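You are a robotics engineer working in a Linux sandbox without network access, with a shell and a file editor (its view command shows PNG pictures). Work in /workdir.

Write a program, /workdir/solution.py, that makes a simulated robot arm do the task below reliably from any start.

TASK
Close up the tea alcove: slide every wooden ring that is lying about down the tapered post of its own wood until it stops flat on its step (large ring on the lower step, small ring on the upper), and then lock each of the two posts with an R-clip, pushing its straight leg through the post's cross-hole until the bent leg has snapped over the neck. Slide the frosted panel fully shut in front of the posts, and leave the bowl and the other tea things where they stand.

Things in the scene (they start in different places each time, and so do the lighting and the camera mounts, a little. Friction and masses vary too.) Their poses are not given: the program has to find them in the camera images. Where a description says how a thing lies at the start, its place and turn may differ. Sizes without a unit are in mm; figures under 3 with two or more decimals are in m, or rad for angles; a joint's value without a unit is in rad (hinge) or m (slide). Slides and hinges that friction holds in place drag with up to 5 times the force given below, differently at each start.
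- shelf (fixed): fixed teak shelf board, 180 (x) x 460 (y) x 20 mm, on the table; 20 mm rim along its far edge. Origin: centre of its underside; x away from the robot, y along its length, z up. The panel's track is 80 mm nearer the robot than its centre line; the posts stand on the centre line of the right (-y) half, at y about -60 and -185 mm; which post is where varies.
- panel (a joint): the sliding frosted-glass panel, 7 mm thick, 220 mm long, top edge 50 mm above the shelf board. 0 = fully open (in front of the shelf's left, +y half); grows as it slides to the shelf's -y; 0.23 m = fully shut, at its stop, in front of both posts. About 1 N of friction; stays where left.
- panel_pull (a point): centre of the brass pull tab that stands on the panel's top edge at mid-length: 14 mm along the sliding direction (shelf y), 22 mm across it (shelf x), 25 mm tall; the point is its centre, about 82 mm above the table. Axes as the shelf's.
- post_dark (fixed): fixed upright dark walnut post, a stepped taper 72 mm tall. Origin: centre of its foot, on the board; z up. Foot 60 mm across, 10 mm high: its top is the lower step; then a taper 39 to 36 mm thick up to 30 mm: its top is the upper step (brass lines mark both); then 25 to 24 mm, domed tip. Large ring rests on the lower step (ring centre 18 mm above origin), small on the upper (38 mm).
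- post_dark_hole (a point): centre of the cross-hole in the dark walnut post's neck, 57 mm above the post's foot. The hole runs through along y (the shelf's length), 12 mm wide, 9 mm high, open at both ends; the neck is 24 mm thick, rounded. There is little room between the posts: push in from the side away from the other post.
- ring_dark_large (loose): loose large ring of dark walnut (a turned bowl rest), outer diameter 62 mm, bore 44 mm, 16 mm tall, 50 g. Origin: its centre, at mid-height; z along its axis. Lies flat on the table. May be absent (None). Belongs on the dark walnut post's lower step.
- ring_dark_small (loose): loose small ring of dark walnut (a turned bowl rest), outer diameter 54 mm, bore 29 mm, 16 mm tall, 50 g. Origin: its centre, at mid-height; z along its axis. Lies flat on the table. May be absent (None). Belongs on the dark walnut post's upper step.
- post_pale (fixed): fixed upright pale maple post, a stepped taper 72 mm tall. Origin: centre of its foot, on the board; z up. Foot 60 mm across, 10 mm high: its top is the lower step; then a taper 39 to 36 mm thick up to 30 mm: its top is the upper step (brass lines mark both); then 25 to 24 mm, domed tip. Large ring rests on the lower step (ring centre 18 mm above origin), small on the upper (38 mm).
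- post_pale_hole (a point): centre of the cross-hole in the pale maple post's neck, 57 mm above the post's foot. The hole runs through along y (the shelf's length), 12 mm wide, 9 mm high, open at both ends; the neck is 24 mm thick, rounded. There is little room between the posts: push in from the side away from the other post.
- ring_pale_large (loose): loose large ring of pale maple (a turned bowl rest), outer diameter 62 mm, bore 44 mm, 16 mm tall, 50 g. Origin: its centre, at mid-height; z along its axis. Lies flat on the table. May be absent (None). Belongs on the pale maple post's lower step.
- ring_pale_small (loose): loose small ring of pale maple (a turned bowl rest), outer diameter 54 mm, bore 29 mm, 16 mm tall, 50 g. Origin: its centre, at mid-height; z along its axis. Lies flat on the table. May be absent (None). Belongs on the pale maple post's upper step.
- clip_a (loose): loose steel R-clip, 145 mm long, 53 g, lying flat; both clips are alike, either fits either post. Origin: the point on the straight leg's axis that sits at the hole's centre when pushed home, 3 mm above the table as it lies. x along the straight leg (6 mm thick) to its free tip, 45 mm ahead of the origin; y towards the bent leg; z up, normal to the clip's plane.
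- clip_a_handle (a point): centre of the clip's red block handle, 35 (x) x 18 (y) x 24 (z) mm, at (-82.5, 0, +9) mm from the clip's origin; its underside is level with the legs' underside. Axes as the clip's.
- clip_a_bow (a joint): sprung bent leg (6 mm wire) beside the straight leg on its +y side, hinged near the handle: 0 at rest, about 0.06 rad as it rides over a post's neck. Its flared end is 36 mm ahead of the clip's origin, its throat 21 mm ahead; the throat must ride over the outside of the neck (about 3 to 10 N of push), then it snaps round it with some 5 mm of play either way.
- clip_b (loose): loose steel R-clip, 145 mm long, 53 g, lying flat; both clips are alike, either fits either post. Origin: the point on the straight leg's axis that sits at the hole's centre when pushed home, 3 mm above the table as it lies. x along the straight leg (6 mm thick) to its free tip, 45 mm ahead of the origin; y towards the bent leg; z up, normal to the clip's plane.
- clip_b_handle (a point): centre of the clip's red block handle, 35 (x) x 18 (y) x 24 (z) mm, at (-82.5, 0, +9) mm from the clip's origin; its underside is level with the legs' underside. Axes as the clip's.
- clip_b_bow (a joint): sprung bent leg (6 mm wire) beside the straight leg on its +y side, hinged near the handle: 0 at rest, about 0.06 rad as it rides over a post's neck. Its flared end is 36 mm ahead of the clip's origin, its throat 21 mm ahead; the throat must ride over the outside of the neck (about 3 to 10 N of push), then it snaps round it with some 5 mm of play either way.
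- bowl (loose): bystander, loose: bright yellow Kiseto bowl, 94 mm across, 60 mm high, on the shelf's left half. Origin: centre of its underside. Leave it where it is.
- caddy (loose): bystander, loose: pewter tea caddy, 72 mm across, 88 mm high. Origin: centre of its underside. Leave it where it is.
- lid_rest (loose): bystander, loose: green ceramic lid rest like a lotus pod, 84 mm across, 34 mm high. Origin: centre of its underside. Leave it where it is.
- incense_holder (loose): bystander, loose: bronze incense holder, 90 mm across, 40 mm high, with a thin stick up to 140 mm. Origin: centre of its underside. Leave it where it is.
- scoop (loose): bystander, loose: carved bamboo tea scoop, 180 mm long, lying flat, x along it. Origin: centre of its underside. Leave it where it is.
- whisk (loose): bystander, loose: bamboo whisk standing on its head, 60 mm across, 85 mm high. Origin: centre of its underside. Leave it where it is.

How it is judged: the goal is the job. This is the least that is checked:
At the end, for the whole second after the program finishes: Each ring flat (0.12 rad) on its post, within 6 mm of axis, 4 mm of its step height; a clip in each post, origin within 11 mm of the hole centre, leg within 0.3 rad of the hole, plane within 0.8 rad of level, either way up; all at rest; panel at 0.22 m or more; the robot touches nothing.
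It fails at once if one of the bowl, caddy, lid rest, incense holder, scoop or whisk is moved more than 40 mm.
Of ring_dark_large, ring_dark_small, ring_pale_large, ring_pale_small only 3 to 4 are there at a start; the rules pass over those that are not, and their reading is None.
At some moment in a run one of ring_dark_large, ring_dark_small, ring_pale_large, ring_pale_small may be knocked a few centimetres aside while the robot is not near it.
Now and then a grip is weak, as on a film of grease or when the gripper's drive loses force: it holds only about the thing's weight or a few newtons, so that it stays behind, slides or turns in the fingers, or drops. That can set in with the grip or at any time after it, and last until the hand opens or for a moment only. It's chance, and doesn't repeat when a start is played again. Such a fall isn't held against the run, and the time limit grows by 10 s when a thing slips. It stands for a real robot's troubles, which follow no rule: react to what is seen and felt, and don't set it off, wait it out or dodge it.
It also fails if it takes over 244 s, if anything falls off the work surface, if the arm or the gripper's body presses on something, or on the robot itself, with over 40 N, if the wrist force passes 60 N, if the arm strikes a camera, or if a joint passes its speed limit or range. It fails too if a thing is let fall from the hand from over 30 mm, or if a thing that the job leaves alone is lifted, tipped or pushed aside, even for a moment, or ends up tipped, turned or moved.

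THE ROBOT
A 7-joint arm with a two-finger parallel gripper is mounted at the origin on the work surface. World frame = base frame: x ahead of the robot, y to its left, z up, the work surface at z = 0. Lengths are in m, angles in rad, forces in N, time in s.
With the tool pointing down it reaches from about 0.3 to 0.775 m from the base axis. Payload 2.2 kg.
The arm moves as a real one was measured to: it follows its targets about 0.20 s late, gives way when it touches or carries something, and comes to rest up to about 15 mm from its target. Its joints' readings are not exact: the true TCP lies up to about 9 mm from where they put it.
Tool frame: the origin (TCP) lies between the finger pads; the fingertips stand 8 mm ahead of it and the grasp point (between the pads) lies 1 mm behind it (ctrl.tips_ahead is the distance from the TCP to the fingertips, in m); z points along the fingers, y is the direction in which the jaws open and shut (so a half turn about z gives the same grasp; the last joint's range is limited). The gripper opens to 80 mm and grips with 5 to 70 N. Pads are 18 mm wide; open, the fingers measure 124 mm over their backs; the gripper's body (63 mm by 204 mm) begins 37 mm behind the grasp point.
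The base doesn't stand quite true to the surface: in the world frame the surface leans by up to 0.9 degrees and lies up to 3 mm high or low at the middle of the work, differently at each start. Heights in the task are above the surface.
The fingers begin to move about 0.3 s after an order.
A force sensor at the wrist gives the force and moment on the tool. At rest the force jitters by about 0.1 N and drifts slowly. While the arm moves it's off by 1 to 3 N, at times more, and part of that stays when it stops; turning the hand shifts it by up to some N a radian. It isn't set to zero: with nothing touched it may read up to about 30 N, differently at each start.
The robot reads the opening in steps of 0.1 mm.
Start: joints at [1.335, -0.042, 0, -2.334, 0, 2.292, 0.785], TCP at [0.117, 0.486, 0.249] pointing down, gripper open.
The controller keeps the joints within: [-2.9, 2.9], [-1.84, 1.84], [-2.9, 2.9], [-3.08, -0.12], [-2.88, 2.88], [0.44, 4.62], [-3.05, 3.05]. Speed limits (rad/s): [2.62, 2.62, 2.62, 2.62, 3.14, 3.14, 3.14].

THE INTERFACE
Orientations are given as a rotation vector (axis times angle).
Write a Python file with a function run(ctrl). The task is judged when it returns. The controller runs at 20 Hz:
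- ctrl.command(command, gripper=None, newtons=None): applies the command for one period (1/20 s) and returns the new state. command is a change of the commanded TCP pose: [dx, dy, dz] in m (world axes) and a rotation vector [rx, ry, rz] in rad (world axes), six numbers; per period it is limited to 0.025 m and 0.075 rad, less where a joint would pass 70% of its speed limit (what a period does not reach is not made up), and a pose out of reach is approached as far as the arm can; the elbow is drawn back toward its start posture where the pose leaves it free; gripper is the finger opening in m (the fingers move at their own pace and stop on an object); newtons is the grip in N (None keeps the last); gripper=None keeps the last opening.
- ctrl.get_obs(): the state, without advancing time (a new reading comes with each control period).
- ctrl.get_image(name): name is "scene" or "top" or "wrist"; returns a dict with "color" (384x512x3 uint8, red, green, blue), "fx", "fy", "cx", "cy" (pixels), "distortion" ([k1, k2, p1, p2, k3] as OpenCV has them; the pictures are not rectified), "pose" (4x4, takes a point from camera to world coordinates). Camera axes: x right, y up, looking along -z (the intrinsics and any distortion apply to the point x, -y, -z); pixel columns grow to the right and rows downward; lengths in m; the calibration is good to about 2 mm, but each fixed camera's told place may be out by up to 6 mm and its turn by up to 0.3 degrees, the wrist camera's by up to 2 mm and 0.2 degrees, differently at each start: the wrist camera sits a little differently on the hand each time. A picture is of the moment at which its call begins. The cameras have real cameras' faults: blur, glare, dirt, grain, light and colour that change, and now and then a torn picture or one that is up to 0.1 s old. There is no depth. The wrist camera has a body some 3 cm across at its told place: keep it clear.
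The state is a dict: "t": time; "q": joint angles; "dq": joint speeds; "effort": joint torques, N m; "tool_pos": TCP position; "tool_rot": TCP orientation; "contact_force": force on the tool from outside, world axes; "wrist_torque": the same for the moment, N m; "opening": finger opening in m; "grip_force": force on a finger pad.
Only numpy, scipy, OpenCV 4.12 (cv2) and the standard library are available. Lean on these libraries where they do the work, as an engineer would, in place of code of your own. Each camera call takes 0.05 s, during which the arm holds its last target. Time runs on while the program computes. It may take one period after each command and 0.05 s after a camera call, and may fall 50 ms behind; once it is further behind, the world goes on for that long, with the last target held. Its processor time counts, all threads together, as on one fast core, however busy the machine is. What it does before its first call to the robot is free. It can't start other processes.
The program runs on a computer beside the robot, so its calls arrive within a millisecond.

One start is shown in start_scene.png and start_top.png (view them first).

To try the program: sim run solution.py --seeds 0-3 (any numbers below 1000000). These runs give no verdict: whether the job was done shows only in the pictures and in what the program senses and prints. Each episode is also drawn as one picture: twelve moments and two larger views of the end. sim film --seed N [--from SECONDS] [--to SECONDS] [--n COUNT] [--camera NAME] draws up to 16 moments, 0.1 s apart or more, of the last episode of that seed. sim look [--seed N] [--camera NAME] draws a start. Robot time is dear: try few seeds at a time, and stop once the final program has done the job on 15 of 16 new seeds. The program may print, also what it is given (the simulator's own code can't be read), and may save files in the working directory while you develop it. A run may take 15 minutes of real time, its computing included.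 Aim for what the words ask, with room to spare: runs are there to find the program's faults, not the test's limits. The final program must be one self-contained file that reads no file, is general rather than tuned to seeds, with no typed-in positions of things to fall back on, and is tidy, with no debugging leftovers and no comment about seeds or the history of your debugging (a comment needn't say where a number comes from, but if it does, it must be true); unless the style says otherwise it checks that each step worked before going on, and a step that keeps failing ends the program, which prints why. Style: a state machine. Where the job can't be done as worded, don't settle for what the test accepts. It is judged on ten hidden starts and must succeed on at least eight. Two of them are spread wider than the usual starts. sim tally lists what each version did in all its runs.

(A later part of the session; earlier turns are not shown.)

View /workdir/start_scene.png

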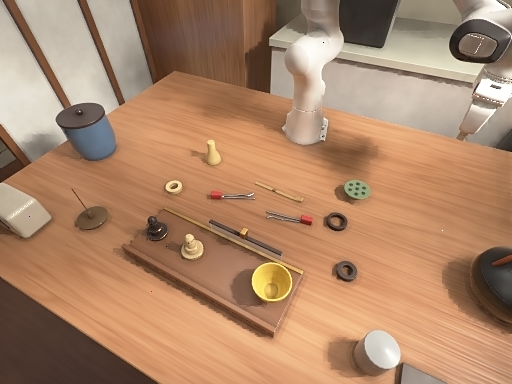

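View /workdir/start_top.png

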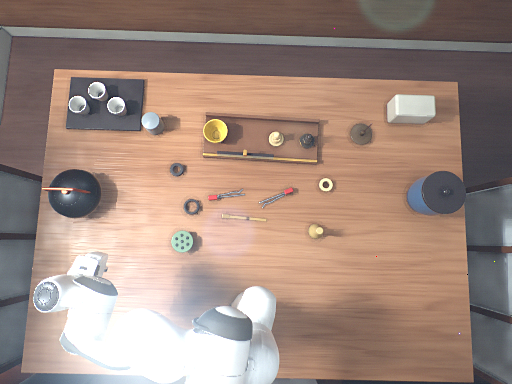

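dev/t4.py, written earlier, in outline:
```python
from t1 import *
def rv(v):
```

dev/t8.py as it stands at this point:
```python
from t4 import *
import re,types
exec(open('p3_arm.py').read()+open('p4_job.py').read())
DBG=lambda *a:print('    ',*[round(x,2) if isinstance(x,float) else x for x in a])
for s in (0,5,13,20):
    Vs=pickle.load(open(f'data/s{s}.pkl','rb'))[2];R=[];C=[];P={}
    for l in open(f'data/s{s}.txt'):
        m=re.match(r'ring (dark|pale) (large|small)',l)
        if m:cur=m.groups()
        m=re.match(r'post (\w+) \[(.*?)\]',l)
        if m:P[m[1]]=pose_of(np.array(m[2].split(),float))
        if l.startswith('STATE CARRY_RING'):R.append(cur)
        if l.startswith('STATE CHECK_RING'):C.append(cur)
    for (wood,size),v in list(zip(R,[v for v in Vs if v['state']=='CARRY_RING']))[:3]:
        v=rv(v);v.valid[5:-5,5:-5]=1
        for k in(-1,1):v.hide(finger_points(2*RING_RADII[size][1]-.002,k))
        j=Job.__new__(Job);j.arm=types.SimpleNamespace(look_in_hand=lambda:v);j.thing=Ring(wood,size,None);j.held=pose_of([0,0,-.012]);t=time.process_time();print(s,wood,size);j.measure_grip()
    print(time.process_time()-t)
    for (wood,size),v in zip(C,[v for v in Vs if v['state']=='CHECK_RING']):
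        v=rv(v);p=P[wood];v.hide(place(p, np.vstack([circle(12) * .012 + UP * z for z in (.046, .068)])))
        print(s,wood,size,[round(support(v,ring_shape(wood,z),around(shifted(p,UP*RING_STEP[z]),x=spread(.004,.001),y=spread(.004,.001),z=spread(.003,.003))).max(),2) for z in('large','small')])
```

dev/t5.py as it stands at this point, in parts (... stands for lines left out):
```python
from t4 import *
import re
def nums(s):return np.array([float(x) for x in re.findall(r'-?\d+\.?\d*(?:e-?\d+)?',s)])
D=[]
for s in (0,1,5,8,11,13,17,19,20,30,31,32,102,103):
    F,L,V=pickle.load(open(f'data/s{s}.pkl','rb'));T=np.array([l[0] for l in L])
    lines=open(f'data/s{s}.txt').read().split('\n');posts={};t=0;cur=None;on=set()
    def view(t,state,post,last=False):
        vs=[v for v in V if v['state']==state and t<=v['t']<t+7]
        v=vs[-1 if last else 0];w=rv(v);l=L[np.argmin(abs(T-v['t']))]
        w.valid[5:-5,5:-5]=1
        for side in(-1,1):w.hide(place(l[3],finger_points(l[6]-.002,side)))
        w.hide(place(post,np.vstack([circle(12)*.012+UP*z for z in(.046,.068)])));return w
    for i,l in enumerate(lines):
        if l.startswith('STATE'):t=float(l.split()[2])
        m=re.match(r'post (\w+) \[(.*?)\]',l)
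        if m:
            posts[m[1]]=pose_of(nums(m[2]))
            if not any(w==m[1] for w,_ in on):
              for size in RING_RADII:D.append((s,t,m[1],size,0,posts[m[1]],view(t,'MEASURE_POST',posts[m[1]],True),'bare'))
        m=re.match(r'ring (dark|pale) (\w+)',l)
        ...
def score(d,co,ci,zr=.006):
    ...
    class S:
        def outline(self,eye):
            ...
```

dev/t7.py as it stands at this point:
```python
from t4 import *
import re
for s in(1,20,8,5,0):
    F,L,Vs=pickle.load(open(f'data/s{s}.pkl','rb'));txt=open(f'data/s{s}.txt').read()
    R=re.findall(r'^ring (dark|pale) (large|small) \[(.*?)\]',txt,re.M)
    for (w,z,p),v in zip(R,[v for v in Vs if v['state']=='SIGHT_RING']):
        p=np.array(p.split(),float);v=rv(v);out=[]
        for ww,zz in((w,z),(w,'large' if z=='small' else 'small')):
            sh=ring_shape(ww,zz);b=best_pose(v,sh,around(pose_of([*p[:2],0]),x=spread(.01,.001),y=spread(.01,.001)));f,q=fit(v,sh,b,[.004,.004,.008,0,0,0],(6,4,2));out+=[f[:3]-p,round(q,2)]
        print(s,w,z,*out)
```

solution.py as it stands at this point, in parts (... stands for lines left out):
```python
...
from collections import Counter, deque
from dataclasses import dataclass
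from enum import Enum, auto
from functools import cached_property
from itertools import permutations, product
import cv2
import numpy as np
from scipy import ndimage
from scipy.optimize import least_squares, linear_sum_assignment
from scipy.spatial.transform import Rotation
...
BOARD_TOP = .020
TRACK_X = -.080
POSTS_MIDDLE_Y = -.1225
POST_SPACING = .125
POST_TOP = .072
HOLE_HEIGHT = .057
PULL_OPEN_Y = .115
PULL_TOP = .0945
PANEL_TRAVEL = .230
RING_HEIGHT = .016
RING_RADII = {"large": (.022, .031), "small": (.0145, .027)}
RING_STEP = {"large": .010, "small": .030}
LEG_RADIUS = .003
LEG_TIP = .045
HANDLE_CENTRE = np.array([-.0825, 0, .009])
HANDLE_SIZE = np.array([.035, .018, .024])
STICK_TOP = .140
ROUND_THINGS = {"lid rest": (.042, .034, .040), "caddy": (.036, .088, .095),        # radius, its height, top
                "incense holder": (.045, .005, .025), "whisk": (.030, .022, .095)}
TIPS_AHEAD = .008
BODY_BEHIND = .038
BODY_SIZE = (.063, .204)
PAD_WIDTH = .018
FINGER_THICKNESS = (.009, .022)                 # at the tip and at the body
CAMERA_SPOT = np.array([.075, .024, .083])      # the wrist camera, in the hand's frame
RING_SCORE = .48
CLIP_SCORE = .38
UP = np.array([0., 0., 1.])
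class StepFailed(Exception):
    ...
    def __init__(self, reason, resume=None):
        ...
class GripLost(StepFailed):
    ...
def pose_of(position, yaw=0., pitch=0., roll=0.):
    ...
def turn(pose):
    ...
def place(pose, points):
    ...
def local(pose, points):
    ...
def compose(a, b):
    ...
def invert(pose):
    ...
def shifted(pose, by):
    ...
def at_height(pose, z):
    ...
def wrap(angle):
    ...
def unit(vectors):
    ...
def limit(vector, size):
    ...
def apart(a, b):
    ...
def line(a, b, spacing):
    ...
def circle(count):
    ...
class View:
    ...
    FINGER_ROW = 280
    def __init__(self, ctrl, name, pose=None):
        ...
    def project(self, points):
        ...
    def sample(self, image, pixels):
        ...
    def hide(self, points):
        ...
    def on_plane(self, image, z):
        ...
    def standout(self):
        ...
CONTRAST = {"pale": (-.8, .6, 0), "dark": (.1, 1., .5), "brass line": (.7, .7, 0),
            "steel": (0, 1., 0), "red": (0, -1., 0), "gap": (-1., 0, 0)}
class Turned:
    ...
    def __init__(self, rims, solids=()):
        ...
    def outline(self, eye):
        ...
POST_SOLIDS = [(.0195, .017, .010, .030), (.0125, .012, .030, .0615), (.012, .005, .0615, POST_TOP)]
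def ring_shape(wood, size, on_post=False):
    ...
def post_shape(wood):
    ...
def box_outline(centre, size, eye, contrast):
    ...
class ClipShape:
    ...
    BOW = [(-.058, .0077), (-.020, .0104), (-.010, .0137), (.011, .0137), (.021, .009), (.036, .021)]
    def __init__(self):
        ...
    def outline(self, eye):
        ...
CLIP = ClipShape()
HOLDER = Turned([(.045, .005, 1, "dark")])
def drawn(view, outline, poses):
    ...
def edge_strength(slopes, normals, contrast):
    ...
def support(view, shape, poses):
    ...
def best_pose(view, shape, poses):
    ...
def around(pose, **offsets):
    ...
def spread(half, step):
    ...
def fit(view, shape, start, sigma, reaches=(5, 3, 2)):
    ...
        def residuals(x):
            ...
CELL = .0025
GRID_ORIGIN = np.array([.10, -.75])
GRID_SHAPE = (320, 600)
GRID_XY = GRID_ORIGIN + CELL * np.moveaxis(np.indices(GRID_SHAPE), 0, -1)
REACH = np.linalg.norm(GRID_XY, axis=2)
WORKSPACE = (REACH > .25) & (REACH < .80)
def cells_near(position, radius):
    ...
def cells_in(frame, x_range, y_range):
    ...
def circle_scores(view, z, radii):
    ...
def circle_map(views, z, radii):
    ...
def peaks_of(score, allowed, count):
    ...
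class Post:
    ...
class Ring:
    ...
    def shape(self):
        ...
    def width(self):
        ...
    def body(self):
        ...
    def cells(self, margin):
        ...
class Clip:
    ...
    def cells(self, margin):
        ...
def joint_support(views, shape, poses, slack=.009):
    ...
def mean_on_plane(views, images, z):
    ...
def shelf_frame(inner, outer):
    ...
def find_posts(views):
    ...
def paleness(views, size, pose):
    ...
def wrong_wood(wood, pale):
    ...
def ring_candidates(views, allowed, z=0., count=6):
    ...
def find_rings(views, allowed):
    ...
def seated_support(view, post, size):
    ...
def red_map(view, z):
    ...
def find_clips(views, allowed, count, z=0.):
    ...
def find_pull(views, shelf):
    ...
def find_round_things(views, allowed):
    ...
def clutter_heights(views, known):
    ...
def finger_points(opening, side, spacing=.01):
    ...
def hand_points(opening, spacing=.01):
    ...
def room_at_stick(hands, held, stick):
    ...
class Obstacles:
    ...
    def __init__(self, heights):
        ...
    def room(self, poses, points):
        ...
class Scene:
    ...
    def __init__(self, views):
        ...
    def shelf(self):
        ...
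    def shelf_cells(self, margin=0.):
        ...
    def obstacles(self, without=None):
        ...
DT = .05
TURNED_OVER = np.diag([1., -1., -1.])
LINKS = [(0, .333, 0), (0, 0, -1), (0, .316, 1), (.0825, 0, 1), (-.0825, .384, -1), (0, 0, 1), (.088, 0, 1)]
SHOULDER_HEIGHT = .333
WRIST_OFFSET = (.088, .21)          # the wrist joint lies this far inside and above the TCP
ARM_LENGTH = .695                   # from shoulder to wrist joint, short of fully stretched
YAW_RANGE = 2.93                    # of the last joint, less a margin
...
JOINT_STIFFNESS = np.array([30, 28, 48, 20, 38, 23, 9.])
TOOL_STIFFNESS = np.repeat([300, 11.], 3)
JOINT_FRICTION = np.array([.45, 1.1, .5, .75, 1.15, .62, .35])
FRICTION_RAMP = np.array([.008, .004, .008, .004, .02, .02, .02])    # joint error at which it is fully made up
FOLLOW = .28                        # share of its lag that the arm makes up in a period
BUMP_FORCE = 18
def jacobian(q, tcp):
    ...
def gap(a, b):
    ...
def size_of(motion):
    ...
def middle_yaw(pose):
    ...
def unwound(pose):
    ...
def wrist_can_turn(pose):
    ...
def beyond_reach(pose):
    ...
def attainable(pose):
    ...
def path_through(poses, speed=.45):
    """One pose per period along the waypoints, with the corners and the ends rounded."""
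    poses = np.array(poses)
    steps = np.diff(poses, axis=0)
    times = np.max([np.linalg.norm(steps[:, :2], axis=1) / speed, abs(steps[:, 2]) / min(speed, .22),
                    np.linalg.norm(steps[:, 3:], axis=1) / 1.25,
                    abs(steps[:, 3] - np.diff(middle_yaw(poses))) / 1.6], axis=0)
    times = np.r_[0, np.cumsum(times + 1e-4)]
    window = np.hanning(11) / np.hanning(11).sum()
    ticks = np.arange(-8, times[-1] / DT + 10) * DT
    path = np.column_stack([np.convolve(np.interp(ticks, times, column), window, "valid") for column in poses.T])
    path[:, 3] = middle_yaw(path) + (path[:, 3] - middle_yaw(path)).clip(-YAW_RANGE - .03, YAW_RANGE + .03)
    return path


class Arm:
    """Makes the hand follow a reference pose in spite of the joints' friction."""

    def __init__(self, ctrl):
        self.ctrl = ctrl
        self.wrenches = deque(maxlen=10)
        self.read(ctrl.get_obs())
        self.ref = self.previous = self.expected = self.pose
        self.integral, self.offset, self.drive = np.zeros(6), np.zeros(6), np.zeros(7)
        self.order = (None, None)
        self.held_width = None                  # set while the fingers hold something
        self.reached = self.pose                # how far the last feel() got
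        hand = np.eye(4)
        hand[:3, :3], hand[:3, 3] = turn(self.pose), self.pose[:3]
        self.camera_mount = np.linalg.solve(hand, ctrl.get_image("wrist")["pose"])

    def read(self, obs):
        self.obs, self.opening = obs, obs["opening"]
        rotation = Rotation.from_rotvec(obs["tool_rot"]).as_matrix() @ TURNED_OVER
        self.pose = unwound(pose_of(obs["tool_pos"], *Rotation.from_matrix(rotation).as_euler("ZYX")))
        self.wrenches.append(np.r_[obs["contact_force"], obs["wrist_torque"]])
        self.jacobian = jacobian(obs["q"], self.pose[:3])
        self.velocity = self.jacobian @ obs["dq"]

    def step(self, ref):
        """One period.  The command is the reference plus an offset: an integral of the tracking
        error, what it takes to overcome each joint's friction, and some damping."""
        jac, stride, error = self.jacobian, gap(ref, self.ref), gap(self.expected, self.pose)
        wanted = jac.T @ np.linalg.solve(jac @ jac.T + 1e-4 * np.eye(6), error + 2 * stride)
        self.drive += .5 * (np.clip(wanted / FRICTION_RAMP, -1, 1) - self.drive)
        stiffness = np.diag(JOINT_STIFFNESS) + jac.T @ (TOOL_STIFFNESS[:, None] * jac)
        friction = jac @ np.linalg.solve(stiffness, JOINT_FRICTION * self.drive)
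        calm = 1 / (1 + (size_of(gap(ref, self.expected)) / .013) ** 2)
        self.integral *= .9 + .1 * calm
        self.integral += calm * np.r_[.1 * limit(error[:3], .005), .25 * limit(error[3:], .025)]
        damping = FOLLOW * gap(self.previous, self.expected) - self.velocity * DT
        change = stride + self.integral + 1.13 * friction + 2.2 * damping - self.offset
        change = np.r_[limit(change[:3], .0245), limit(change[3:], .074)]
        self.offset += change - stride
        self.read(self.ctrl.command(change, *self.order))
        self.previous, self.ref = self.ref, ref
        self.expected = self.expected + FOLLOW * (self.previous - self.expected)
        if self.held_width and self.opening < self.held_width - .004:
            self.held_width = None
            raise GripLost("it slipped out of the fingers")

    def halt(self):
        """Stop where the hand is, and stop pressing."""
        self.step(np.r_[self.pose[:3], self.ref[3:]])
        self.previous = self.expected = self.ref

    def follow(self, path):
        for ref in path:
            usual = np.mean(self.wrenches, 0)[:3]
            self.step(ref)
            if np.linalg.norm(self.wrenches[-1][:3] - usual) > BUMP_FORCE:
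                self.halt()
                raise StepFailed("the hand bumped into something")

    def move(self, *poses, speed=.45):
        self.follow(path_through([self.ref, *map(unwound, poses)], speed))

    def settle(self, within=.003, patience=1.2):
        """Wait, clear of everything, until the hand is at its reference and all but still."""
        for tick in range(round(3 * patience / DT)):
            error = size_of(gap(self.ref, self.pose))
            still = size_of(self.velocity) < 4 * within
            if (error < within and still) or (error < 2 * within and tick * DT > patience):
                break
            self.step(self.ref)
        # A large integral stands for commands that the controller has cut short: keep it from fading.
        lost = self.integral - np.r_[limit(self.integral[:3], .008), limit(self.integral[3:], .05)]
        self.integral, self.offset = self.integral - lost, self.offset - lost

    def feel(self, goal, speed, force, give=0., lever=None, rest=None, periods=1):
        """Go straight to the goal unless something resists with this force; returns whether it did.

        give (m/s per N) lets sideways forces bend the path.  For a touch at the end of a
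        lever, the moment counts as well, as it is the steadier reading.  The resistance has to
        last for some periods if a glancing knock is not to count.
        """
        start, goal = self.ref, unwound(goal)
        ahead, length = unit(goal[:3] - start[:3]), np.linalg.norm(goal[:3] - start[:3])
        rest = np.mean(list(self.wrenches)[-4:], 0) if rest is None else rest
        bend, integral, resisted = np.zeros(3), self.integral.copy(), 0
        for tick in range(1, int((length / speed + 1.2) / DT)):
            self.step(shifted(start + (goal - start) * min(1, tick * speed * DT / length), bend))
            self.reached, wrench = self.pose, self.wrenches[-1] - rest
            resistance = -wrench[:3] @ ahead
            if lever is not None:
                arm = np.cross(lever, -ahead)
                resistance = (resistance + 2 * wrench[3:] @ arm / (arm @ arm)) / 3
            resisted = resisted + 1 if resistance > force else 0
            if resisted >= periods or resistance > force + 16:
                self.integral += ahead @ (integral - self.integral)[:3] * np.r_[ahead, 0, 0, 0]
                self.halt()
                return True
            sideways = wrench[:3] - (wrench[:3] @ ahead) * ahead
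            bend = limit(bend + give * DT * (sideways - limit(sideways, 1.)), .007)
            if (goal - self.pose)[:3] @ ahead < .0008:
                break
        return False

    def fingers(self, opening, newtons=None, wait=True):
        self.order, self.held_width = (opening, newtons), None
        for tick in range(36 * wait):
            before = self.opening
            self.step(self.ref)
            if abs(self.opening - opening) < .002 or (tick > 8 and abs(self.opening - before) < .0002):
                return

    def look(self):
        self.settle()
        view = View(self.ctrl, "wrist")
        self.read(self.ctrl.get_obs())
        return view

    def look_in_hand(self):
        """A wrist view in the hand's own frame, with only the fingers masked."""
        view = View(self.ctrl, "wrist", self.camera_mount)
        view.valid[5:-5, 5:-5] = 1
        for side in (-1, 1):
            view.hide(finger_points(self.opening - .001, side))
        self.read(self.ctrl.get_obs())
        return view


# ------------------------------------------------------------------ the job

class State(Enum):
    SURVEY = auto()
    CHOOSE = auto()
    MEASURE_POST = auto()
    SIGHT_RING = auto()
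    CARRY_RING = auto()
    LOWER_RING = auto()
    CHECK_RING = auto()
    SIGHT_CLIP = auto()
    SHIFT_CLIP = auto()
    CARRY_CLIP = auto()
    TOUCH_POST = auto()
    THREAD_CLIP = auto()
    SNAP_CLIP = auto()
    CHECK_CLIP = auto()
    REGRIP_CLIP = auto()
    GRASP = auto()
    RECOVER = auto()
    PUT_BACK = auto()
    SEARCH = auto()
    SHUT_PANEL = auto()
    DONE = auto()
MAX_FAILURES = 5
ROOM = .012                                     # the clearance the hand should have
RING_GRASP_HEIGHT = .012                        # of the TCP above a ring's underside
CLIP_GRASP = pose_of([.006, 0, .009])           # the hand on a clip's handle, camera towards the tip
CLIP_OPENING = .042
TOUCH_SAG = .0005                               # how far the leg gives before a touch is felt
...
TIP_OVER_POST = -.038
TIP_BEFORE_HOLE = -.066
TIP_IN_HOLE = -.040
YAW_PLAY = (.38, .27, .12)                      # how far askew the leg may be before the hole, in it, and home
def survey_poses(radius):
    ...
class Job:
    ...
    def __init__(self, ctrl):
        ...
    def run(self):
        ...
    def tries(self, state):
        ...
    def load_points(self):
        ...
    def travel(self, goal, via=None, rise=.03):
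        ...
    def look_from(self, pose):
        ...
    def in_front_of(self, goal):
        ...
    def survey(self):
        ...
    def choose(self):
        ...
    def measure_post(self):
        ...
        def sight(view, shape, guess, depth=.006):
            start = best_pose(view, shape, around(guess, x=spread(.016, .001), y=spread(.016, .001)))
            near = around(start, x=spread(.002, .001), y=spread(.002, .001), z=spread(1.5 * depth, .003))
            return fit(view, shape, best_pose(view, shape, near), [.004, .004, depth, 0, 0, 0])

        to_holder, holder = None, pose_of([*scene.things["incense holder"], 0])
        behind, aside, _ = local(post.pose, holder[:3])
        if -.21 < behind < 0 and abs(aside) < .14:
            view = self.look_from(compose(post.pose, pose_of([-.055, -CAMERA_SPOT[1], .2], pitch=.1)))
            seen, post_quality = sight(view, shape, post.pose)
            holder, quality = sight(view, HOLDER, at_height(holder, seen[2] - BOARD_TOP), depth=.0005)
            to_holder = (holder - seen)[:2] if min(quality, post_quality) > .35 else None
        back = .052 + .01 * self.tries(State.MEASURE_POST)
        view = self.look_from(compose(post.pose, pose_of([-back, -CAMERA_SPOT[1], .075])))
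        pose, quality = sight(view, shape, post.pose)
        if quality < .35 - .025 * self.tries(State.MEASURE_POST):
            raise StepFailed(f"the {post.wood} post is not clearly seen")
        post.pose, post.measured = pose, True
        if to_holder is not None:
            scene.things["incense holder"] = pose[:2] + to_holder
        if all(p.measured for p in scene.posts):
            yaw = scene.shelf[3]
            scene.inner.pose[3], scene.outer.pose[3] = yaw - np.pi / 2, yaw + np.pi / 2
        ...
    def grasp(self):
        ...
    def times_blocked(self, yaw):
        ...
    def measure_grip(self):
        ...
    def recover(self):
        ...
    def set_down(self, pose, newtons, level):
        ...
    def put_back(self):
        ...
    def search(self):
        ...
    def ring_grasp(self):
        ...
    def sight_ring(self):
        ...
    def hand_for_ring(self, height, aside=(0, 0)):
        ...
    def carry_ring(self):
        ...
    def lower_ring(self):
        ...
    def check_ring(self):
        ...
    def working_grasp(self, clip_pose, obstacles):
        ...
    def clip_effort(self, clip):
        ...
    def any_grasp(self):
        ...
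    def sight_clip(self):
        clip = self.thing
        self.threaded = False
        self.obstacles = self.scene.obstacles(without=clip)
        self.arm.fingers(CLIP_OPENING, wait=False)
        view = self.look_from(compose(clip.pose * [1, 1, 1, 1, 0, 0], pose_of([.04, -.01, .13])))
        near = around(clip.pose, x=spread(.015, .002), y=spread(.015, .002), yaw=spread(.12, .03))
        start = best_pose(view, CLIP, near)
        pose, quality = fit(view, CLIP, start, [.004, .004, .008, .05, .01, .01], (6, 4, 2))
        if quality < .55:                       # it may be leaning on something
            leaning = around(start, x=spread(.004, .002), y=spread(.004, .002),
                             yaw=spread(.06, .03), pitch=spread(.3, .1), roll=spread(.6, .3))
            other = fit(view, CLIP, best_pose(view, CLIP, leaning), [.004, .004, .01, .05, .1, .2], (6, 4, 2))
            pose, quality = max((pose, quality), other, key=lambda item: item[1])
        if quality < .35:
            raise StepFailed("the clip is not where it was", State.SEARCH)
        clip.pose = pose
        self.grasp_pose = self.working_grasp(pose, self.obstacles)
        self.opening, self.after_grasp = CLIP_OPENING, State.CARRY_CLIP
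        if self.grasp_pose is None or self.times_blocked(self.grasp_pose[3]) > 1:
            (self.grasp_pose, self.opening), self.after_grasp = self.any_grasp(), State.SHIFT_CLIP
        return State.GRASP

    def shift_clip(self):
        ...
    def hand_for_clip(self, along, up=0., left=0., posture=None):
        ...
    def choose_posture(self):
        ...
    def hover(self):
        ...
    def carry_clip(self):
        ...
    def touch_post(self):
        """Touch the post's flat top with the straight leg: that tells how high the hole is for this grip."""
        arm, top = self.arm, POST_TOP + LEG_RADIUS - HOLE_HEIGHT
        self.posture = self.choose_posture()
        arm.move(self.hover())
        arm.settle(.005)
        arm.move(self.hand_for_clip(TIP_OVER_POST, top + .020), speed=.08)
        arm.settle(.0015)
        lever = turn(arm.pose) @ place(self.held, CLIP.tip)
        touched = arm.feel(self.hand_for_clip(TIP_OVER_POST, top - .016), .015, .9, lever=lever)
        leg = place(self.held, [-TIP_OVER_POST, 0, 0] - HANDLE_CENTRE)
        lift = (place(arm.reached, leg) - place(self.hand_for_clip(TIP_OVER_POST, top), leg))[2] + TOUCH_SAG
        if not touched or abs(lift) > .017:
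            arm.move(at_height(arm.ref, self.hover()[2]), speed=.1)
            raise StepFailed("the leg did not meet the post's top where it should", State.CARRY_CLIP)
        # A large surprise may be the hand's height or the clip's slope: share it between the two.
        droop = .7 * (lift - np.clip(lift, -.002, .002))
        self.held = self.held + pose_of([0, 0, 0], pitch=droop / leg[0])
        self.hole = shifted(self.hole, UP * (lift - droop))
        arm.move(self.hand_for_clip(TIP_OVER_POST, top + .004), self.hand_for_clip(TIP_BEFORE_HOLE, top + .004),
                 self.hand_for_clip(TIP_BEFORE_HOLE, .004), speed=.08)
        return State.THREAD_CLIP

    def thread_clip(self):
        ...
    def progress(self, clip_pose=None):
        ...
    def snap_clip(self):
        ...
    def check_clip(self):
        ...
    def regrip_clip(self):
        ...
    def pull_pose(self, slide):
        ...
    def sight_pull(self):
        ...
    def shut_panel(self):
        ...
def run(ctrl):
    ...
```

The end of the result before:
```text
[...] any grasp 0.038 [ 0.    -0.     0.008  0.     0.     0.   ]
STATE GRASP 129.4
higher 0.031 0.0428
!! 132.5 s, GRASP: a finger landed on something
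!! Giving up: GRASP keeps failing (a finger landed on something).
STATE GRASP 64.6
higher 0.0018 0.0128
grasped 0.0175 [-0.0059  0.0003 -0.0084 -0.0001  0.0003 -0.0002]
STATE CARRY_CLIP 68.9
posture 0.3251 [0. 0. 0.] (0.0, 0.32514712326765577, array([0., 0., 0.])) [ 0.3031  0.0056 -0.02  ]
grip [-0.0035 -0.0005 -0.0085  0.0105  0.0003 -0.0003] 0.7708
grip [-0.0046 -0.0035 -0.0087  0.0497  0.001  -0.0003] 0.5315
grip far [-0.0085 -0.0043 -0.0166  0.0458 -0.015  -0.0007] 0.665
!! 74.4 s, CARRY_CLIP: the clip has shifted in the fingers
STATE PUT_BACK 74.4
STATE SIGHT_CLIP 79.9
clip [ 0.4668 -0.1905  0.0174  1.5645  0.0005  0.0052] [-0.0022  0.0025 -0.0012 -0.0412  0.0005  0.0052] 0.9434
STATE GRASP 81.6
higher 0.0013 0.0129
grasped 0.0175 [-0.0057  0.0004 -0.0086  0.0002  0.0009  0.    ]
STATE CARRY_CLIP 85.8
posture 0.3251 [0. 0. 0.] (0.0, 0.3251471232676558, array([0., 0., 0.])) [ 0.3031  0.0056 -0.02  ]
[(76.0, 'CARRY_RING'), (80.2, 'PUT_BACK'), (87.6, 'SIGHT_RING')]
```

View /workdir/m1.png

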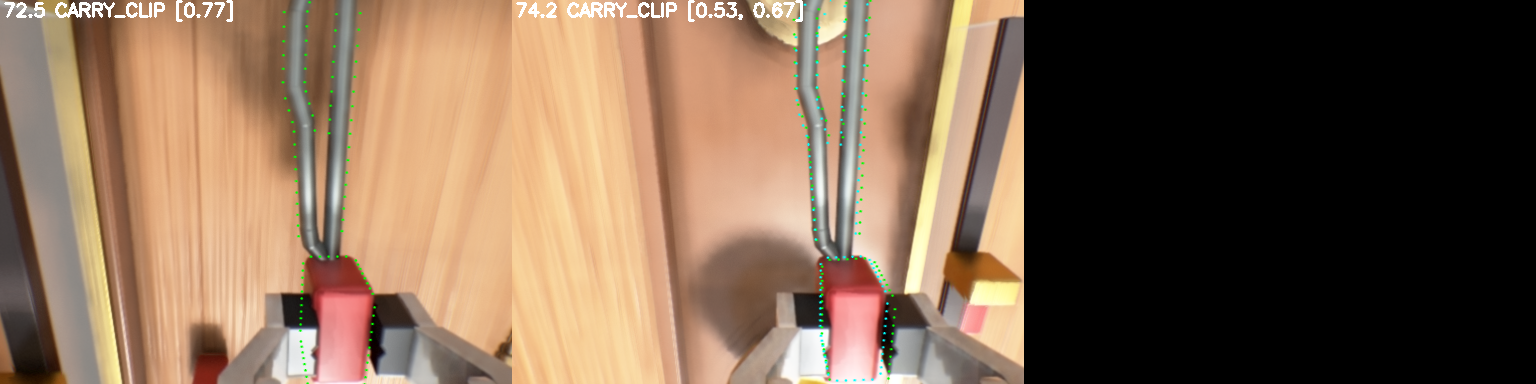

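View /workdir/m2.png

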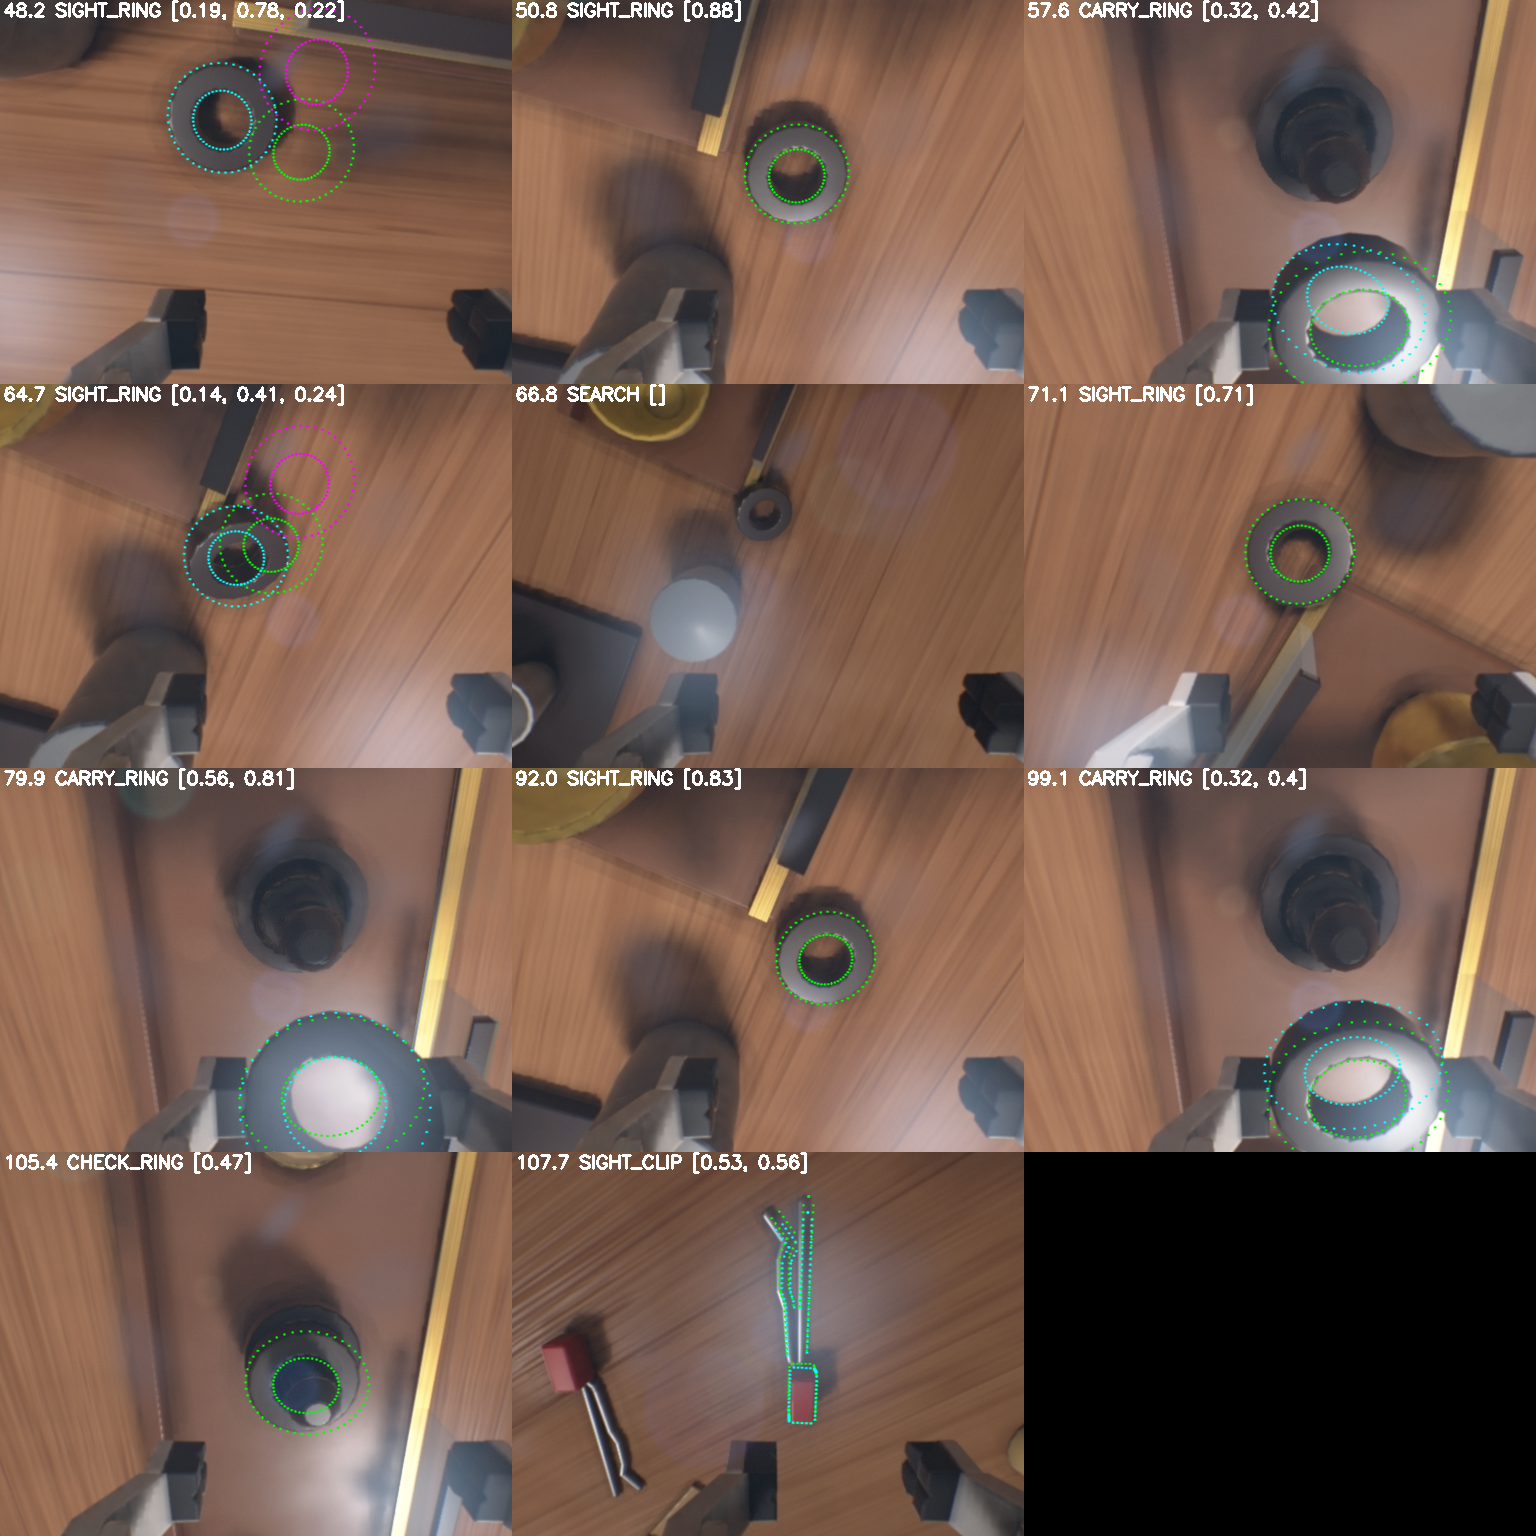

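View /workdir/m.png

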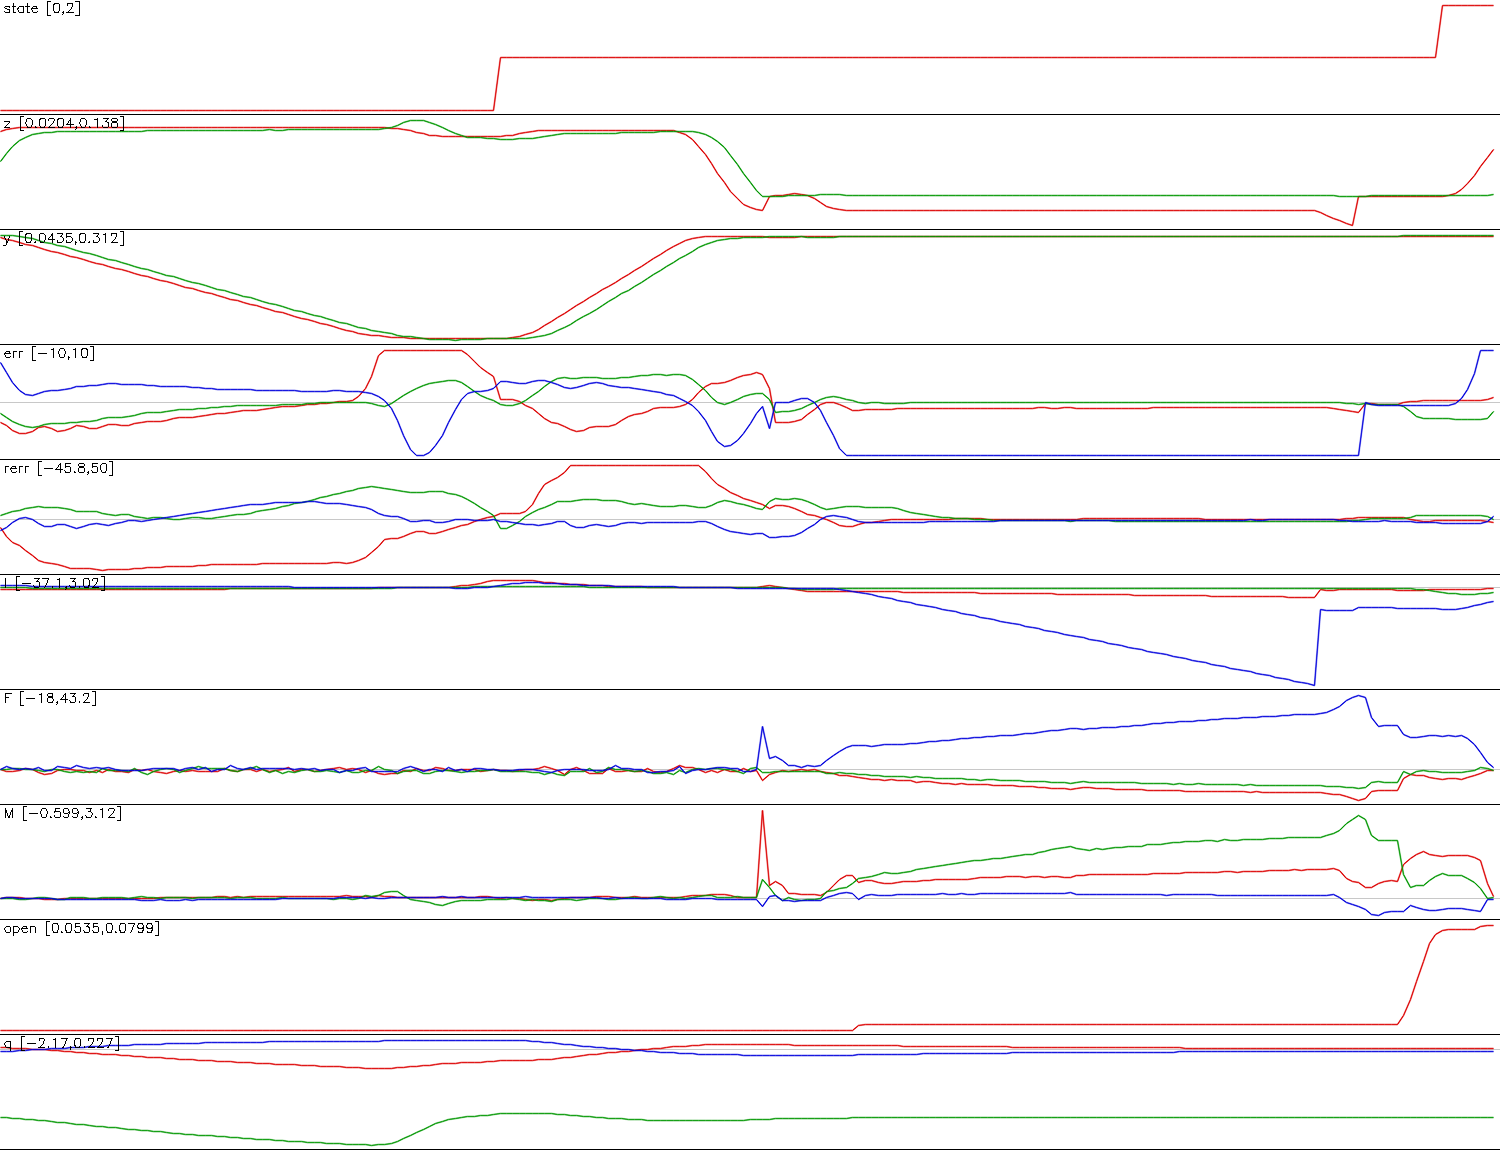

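```bash
cd /workdir/dev; export OMP_NUM_THREADS=1 OPENBLAS_NUM_THREADS=1; cat > t7.py <<'P'
from t4 import *
import re
def nums(s):return np.array([float(x) for x in re.findall(r'-?\d+\.?\d*(?:e-?\d+)?',s)])
R=[];C=[];S=[];K=[]
for s in (0,5,11,13,17,19,20,30,31,32,102,103,104,105):
    F,L,V=pickle.load(open(f'data/s{s}.pkl','rb'));T=np.array([l[0] for l in L])
    W=np.array([l[5][:3] for l in L]);dev=np.array([np.linalg.norm(W[i]-np.median(W[max(0,i-120):i+1],0)) for i in range(len(W))])
    if __name__=='__main__':
        st=np.array([l[1] for l in L]);print(s,{k:round(dev[st==k].max()) for k in set(st) if dev[st==k].max()>8})
    lines=open(f'data/s{s}.txt').read().split('\n');used=set()
    def view(state,t,hand=True):
        i=[i for i,v in enumerate(V) if v['state']==state and v['t']>=t-.06 and i not in used][0];used.add(i);v=V[i]
        w=rv(v);l=L[np.argmin(abs(T-v['t']))]
        if hand:
            w.valid[5:-5,5:-5]=1
            for side in(-1,1):w.hide(finger_points(l[6]-.001,side))
        return w
    for i,l in enumerate(lines):
        if l.startswith('STATE'):state,t=l.split()[1],float(l.split()[2])
        m=re.match(r'ring (dark|pale) (\w+)',l)
        if m:cur=m[1],m[2]
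        if l.startswith('grasped'):held=nums(l)[1:]*[1,0,1,0,1,0]
        if l.startswith('grip ['):
            if state=='CARRY_RING':R.append((s,t,*cur,held,view(state,t)))
            elif state in('CARRY_CLIP','THREAD_CLIP'):C.append((s,t,held,view(state,t)))
        if l.startswith('clip ['):S.append((s,t,nums(l)[:6]*[1,1,1,1,0,0],view(state,t,False)))
def rshape(wood,size,mode):
    b,o=RING_RADII[size];top=.0155
    if mode==0:return ring_shape(wood,size)
    CONTRAST['any']={1:(0,.5,1),2:(0,.5,1),3:(0,.3,1)}[mode]
    if mode==1:return Turned([(o,top,1,'any'),(b,top,-1,'any')])
    class Full(Turned):
        def outline(s,eye):
            p,t,out,c=Turned.outline(s,eye);keep=(p[:,2]>.008)|(np.sum(out*(eye-p),1)>0)
            return p[keep],t[keep],out[keep],c[keep]
    return Full([(o,top,1,'any'),(b,top,-1,'any'),(o,.0005,1,wood),(b,.0005,-1,wood)])
def grip(view,shape,held,is_ring):
    if is_ring:
        sigma=[.004,.002,.0015,0,.02,.003];near=around(held,x=spread(.008,.001),y=spread(.003,.001),z=spread(.004,.002))
    else:
        sigma=[.004,.002,.0007,.015,.01,.005];near=around(held,x=spread(.008,.001),y=spread(.003,.001),yaw=spread(.02,.01))
    pose,q=fit(view,shape,best_pose(view,shape,near),sigma);o,oq=None,0
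    if q<.68:
        sh=dict(x=spread(.024,.002),z=held[2]+np.arange(-.012,.005,.003))
        os=[best_pose(view,shape,around(pose*[0,1,0,1,0,0],pitch=ti,**sh)) for ti in np.array_split(np.r_[-1:-.2:.1,-.2:.3:.05,.3:1.5:.1],5)]
        o,oq=fit(view,shape,max(os,key=lambda c:support(view,shape,c)[0]),[.004,.002,.003,.005,.06,.005],(8,5,3,2))
    return pose,q,o,oq
if __name__=='__main__':
  for s,t,wood,size,held,v in R:
    out=f'{s} {t} {wood} {size} '
    for mode in(0,1,2):
        p,q,o,oq=grip(v,rshape(wood,size,mode),held,True)
        out+=f'| {(p[:3]*1e3).round().astype(int)} {q:.2f} '+(f'far {oq:.2f} {o[4]:.2f} ' if oq>q+.05 else '')
    print(out)
P
python3 t7.py
```

```text
0 {'LOWER_RING': 10, 'GRASP': 20, 'SHUT_PANEL': 10}
5 {'SHIFT_CLIP': 10, 'GRASP': 29, 'SHUT_PANEL': 11}
11 {'LOWER_RING': 23, 'GRASP': 34, 'SHUT_PANEL': 9}
13 {'LOWER_RING': 12, 'GRASP': 50, 'SHUT_PANEL': 9}
17 {'SHIFT_CLIP': 9, 'GRASP': 29, 'SIGHT_RING': 8}
19 {'GRASP': 21, 'SHUT_PANEL': 9}
20 {'GRASP': 27, 'SHUT_PANEL': 9, 'SIGHT_RING': 11}
30 {'LOWER_RING': 14, 'GRASP': 32, 'SHUT_PANEL': 10}
31 {'LOWER_RING': 17, 'SHIFT_CLIP': 11, 'GRASP': 24}
32 {'LOWER_RING': 11, 'SHIFT_CLIP': 9, 'GRASP': 25, 'SHUT_PANEL': 10}
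102 {'PUT_BACK': 57, 'GRASP': 21, 'SIGHT_RING': 24}
103 {'LOWER_RING': 19, 'GRASP': 24}
104 {'SHIFT_CLIP': 11, 'GRASP': 28, 'SHUT_PANEL': 8}
105 {'PUT_BACK': 9, 'GRASP': 29}
0 18.0 dark small | [ -2  -1 -16] 0.74 | [ -2  -1 -16] 0.72 | [ -1   0 -12] 0.48 
0 37.0 pale large | [ -1   0 -12] 0.74 | [ -1   0 -13] 0.76 | [ -1  -1 -14] 0.31 far 0.44 0.52 
0 51.0 pale small | [ -1  -1 -15] 0.73 | [ -2  -1 -15] 0.75 | [ -1  -1 -14] 0.38 
5 15.3 pale large | [  9   2 -16] 0.54 far 0.81 0.12 | [  9   2 -16] 0.58 far 0.84 0.12 | [  8   2 -16] 0.41 far 0.71 0.14 
5 29.2 pale small | [  4   0 -14] 0.75 | [  4   0 -14] 0.79 | [  3   0 -15] 0.65 
5 47.4 dark small | [  0   0 -16] 0.85 | [  0   0 -16] 0.82 | [ -1   0 -16] 0.58 far 0.65 0.12 
11 17.5 dark large | [  3   1 -13] 0.79 | [  3   1 -13] 0.79 | [  2   1 -14] 0.62 
11 30.2 dark small | [ -2   0 -16] 0.71 | [ -2   0 -16] 0.76 | [ -2   0 -16] 0.60 far 0.66 0.04 
11 52.2 pale small | [ -3   0 -17] 0.90 | [ -3   0 -17] 0.92 | [ -1   0 -15] 0.40 
13 14.7 pale small | [  4   0 -12] 0.82 | [  4   0 -12] 0.84 | [  2  -1 -13] 0.70 
13 35.8 dark large | [  2   0 -12] 0.86 | [  2   0 -12] 0.85 | [  2   0 -13] 0.53 
13 52.3 dark small | [ -1  -1 -13] 0.86 | [ -1  -1 -12] 0.84 | [ -3  -1 -14] 0.52 far 0.59 0.07 
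17 18.9 dark large | [  5   1 -12] 0.83 | [  4   1 -13] 0.80 | [  4   1 -13] 0.55 far 0.64 0.05 
17 38.0 pale large | [ -2   0 -14] 0.81 | [ -2   0 -14] 0.86 | [ -1   1 -12] 0.35 far 0.43 0.59 
17 52.6 pale small | [ -1   1 -12] 0.83 | [ -1   1 -12] 0.85 | [ -1   1 -12] 0.36 
19 19.2 dark large | [  0   2 -14] 0.83 | [  0   2 -14] 0.80 | [ -1   1 -16] 0.64 
19 37.8 pale large | [ -1   1 -15] 0.75 | [ -1   1 -15] 0.78 | [-6 -2 -6] 0.34 far 0.41 0.58 
19 53.2 pale small | [ -1   2 -14] 0.65 | [ -1   2 -14] 0.70 | [ -1   2 -14] 0.29 
20 19.2 pale large | [  3   1 -13] 0.77 | [  3   1 -14] 0.79 | [  2   0 -14] 0.74 
20 33.5 pale small | [ -1   1 -15] 0.71 | [ -1   1 -14] 0.74 | [ -2   0 -15] 0.68 
20 53.5 dark large | [  0   0 -15] 0.87 | [ -1  -1 -16] 0.78 | [  1   0 -13] 0.52 
20 67.6 dark small | [ -2   0 -15] 0.89 | [ -2   0 -15] 0.86 | [ -4   0 -16] 0.50 far 0.56 0.04 
30 16.1 dark large | [  2   0 -15] 0.74 | [  3   1 -15] 0.72 | [  2   1 -15] 0.52 far 0.58 0.07 
30 38.6 dark small | [  5   0 -14] 0.71 | [  5   1 -14] 0.75 | [  4   0 -14] 0.51 far 0.60 0.05 
30 57.6 pale large | [ -1   0 -15] 0.59 | [ -2   0 -16] 0.71 | [ -2   0 -16] 0.44 
31 34.1 dark large | [  6   0 -16] 0.71 | [  6   0 -17] 0.76 | [  6   0 -17] 0.54 far 0.59 0.05 
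31 46.5 dark small | [ -1  -1 -16] 0.77 | [  0  -1 -15] 0.75 | [ -1  -2 -16] 0.61 
31 71.2 dark small | [  0  -1 -16] 0.70 | [  0  -1 -16] 0.76 | [ -1  -1 -15] 0.58 
31 93.4 pale large | [  3   0 -12] 0.77 | [  3   0 -12] 0.81 | [  2  -1 -14] 0.35 far 0.48 0.38 
31 111.0 pale small | [ -3  -1 -15] 0.82 | [ -3  -1 -15] 0.87 | [ -2  -1 -14] 0.39 
32 17.2 dark large | [  4   1 -12] 0.86 | [  3   1 -13] 0.85 | [  3   1 -13] 0.58 far 0.67 0.07 
32 30.7 dark small | [  4   1 -13] 0.80 | [  4   1 -13] 0.82 | [  3   1 -14] 0.57 far 0.64 0.09 
32 58.6 pale large | [ -2   0 -13] 0.55 | [ -2   0 -13] 0.74 | [-7 -2 -7] 0.27 
102 18.8 pale large | [  3   1 -15] 0.75 | [  3   1 -15] 0.77 | [  2   1 -16] 0.65 
102 37.3 dark large | [ -3   1 -16] 0.46 | [  0   1 -12] 0.59 | [ -2   1 -15] 0.63 
102 55.1 dark small | [  1   1 -15] 0.31 far 0.42 1.29 | [  2   1 -13] 0.59 | [ -2   1 -16] 0.60 
102 75.3 dark small | [  2   2 -14] 0.56 far 0.81 0.32 | [  2   2 -14] 0.53 far 0.78 0.32 | [  2   3 -13] 0.36 far 0.53 0.33 
102 96.4 dark small | [  0   1 -15] 0.32 far 0.40 -0.15 | [  2   1 -12] 0.57 | [ -2   1 -16] 0.58 
103 19.1 dark large | [  2   0 -14] 0.81 | [  2   0 -14] 0.77 | [  1   0 -15] 0.61 
103 33.8 dark small | [ -2  -1 -15] 0.80 | [ -2  -1 -15] 0.78 | [ -2   0 -13] 0.62 
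103 56.7 pale large | [  3   0 -15] 0.67 far 0.83 0.02 | [  3   0 -15] 0.71 | [  0   0 -17] 0.47 far 0.55 0.00 
103 70.6 pale small | [ -2  -1 -16] 0.89 | [ -2  -1 -16] 0.91 | [ -1  -1 -15] 0.60 
104 18.4 dark large | [  2   2 -12] 0.76 | [  2   2 -12] 0.80 | [ -1   0 -15] 0.54 far 0.59 0.06 
104 32.0 dark small | [  5   1 -12] 0.74 | [  4   1 -13] 0.80 | [  4   1 -13] 0.61 
104 49.0 pale large | [ -1   1 -14] 0.78 | [ -1   1 -14] 0.83 | [-7 -1 -8] 0.32 far 0.41 0.60 
104 64.3 pale small | [  0   1 -13] 0.73 | [ -1   1 -13] 0.76 | [  0   1 -12] 0.29 
105 18.5 dark large | [  4  -1 -13] 0.80 | [  3  -1 -13] 0.80 | [  3  -1 -10] 0.51 far 0.61 0.07 
105 33.0 dark small | [  2  -2 -16] 0.76 | [  2  -2 -17] 0.82 | [  1  -2 -15] 0.62 
105 52.8 pale small | [ -1  -2 -17] 0.70 | [ -1  -2 -17] 0.75 | [-2 -2 -3] 0.55
```

```bash
cd /workdir/dev; export OMP_NUM_THREADS=1 OPENBLAS_NUM_THREADS=1; cat > t8.py <<'P'
from t7 import *
cs=[(0,1.,0),(0,1.,.25),(0,1,.5)]
res={c:[] for c in cs};rs={c:[] for c in cs}
for s,t,held,v in C:
    out=f'{s} {t} ';show=False
    for c in cs:
        CONTRAST['steel']=c
        p,q,o,oq=grip(v,CLIP,held,False);res[c].append(q);show|=q<.66 or oq>q+.05
        out+=f'| {(p[:3]*1e3).round().astype(int)} tip {place(p,CLIP.tip)[1]*1e3:.1f} {q:.2f} '+(f'far {oq:.2f} {o[4]:.2f} {o[2]*1e3:.0f} ' if oq>q+.05 else '')
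    if show:print(out)
for s,t,p0,v in S:
    out=f'{s} {t} ';show=False
    for c in cs:
        CONTRAST['steel']=c
        p,q=fit(v,CLIP,best_pose(v,CLIP,around(p0,x=spread(.006,.002),y=spread(.006,.002),yaw=spread(.06,.03))),[.004,.004,.008,.05,.01,.01],(6,4,2));rs[c].append(q);show|=q<.8
        out+=f'| {(p[:4]*1e3).round().astype(int)} {q:.2f} '
    if show:print(out)
for c in cs:print(c,np.percentile(res[c],[5,25,50]),np.percentile(rs[c],[5,25,50]))
P
python3 t8.py
```

```text
0 64.3 | [-8  0 -6] tip -1.1 0.56 far 0.62 0.06 -4 | [-8 -1 -6] tip -1.0 0.64 | [-7  0 -6] tip -1.1 0.67 
5 62.5 | [ 0  0 -6] tip 0.9 0.65 far 0.71 -0.05 -11 | [-2  0 -6] tip 0.6 0.68 | [-2  0 -6] tip 0.6 0.71 
5 104.6 | [-4  0 -6] tip -2.3 0.66 far 0.79 0.03 -11 | [-3  0 -5] tip -1.2 0.76 | [-4  1 -6] tip -1.7 0.86 
5 104.6 | [-4 -1 -6] tip -0.8 0.66 far 0.73 -0.04 -13 | [-3 -1 -6] tip -0.6 0.73 | [-4  2 -6] tip -1.9 0.77 
19 69.7 | [-5 -4 -8] tip -1.1 0.27 far 0.49 0.89 -6 | [-5 -4 -8] tip -1.0 0.30 far 0.55 0.89 -6 | [-5 -4 -8] tip -0.9 0.33 far 0.61 0.89 -11 
19 94.4 | [-6  2 -8] tip 2.6 0.65 | [-6  2 -8] tip 2.5 0.72 | [-4  1 -8] tip 2.6 0.77 
30 103.1 | [-4  1 -9] tip 2.1 0.65 far 0.71 0.04 -9 | [-5  1 -9] tip 2.3 0.70 | [-5  1 -9] tip 2.1 0.75 
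30 114.8 | [-2  1 -8] tip 1.3 0.66 far 0.75 -0.02 -15 | [-3  1 -9] tip 1.1 0.71 | [-3  1 -9] tip 1.3 0.76 
32 76.4 | [-6  1 -8] tip -1.6 0.65 | [-4  2 -9] tip -2.1 0.76 | [-4  2 -9] tip -2.2 0.81 
32 76.4 | [-6  0 -9] tip -2.3 0.63 | [-4  1 -9] tip -2.6 0.75 | [-4  1 -8] tip -2.3 0.81 
32 87.6 | [-4  0 -8] tip -1.3 0.65 far 0.77 -0.04 -14 | [-4  2 -8] tip -2.5 0.78 | [-4  1 -9] tip -2.4 0.85 
104 93.1 | [-7  0 -8] tip 2.3 0.62 | [-7  2 -9] tip 1.6 0.74 | [-7  2 -9] tip 1.7 0.82 
105 68.9 | [-4  0 -8] tip 1.0 0.54 | [-4  0 -8] tip 0.9 0.65 far 0.71 0.06 -10 | [-4  0 -9] tip 0.8 0.72 
105 85.8 | [-3  0 -9] tip 1.1 0.55 far 0.61 0.03 -10 | [-4 -1 -9] tip 1.7 0.65 far 0.75 0.03 -11 | [-4 -1 -9] tip 1.9 0.77 
105 95.0 | [-3 -1 -9] tip 1.3 0.65 | [-4 -1 -9] tip 1.3 0.74 | [-4 -1 -9] tip 1.7 0.82 
102 105.6 | [ 407 -151    7 -547] 0.54 | [ 407 -151    7 -547] 0.63 | [ 407 -151    7 -547] 0.69 
(0, 1.0, 0) [0.6229 0.7014 0.7704] [0.831  0.8664 0.907 ]
(0, 1.0, 0.25) [0.6849 0.7622 0.8027] [0.8523 0.8811 0.9161]
(0, 1, 0.5) [0.7459 0.8038 0.8343] [0.853  0.8892 0.9216]
```

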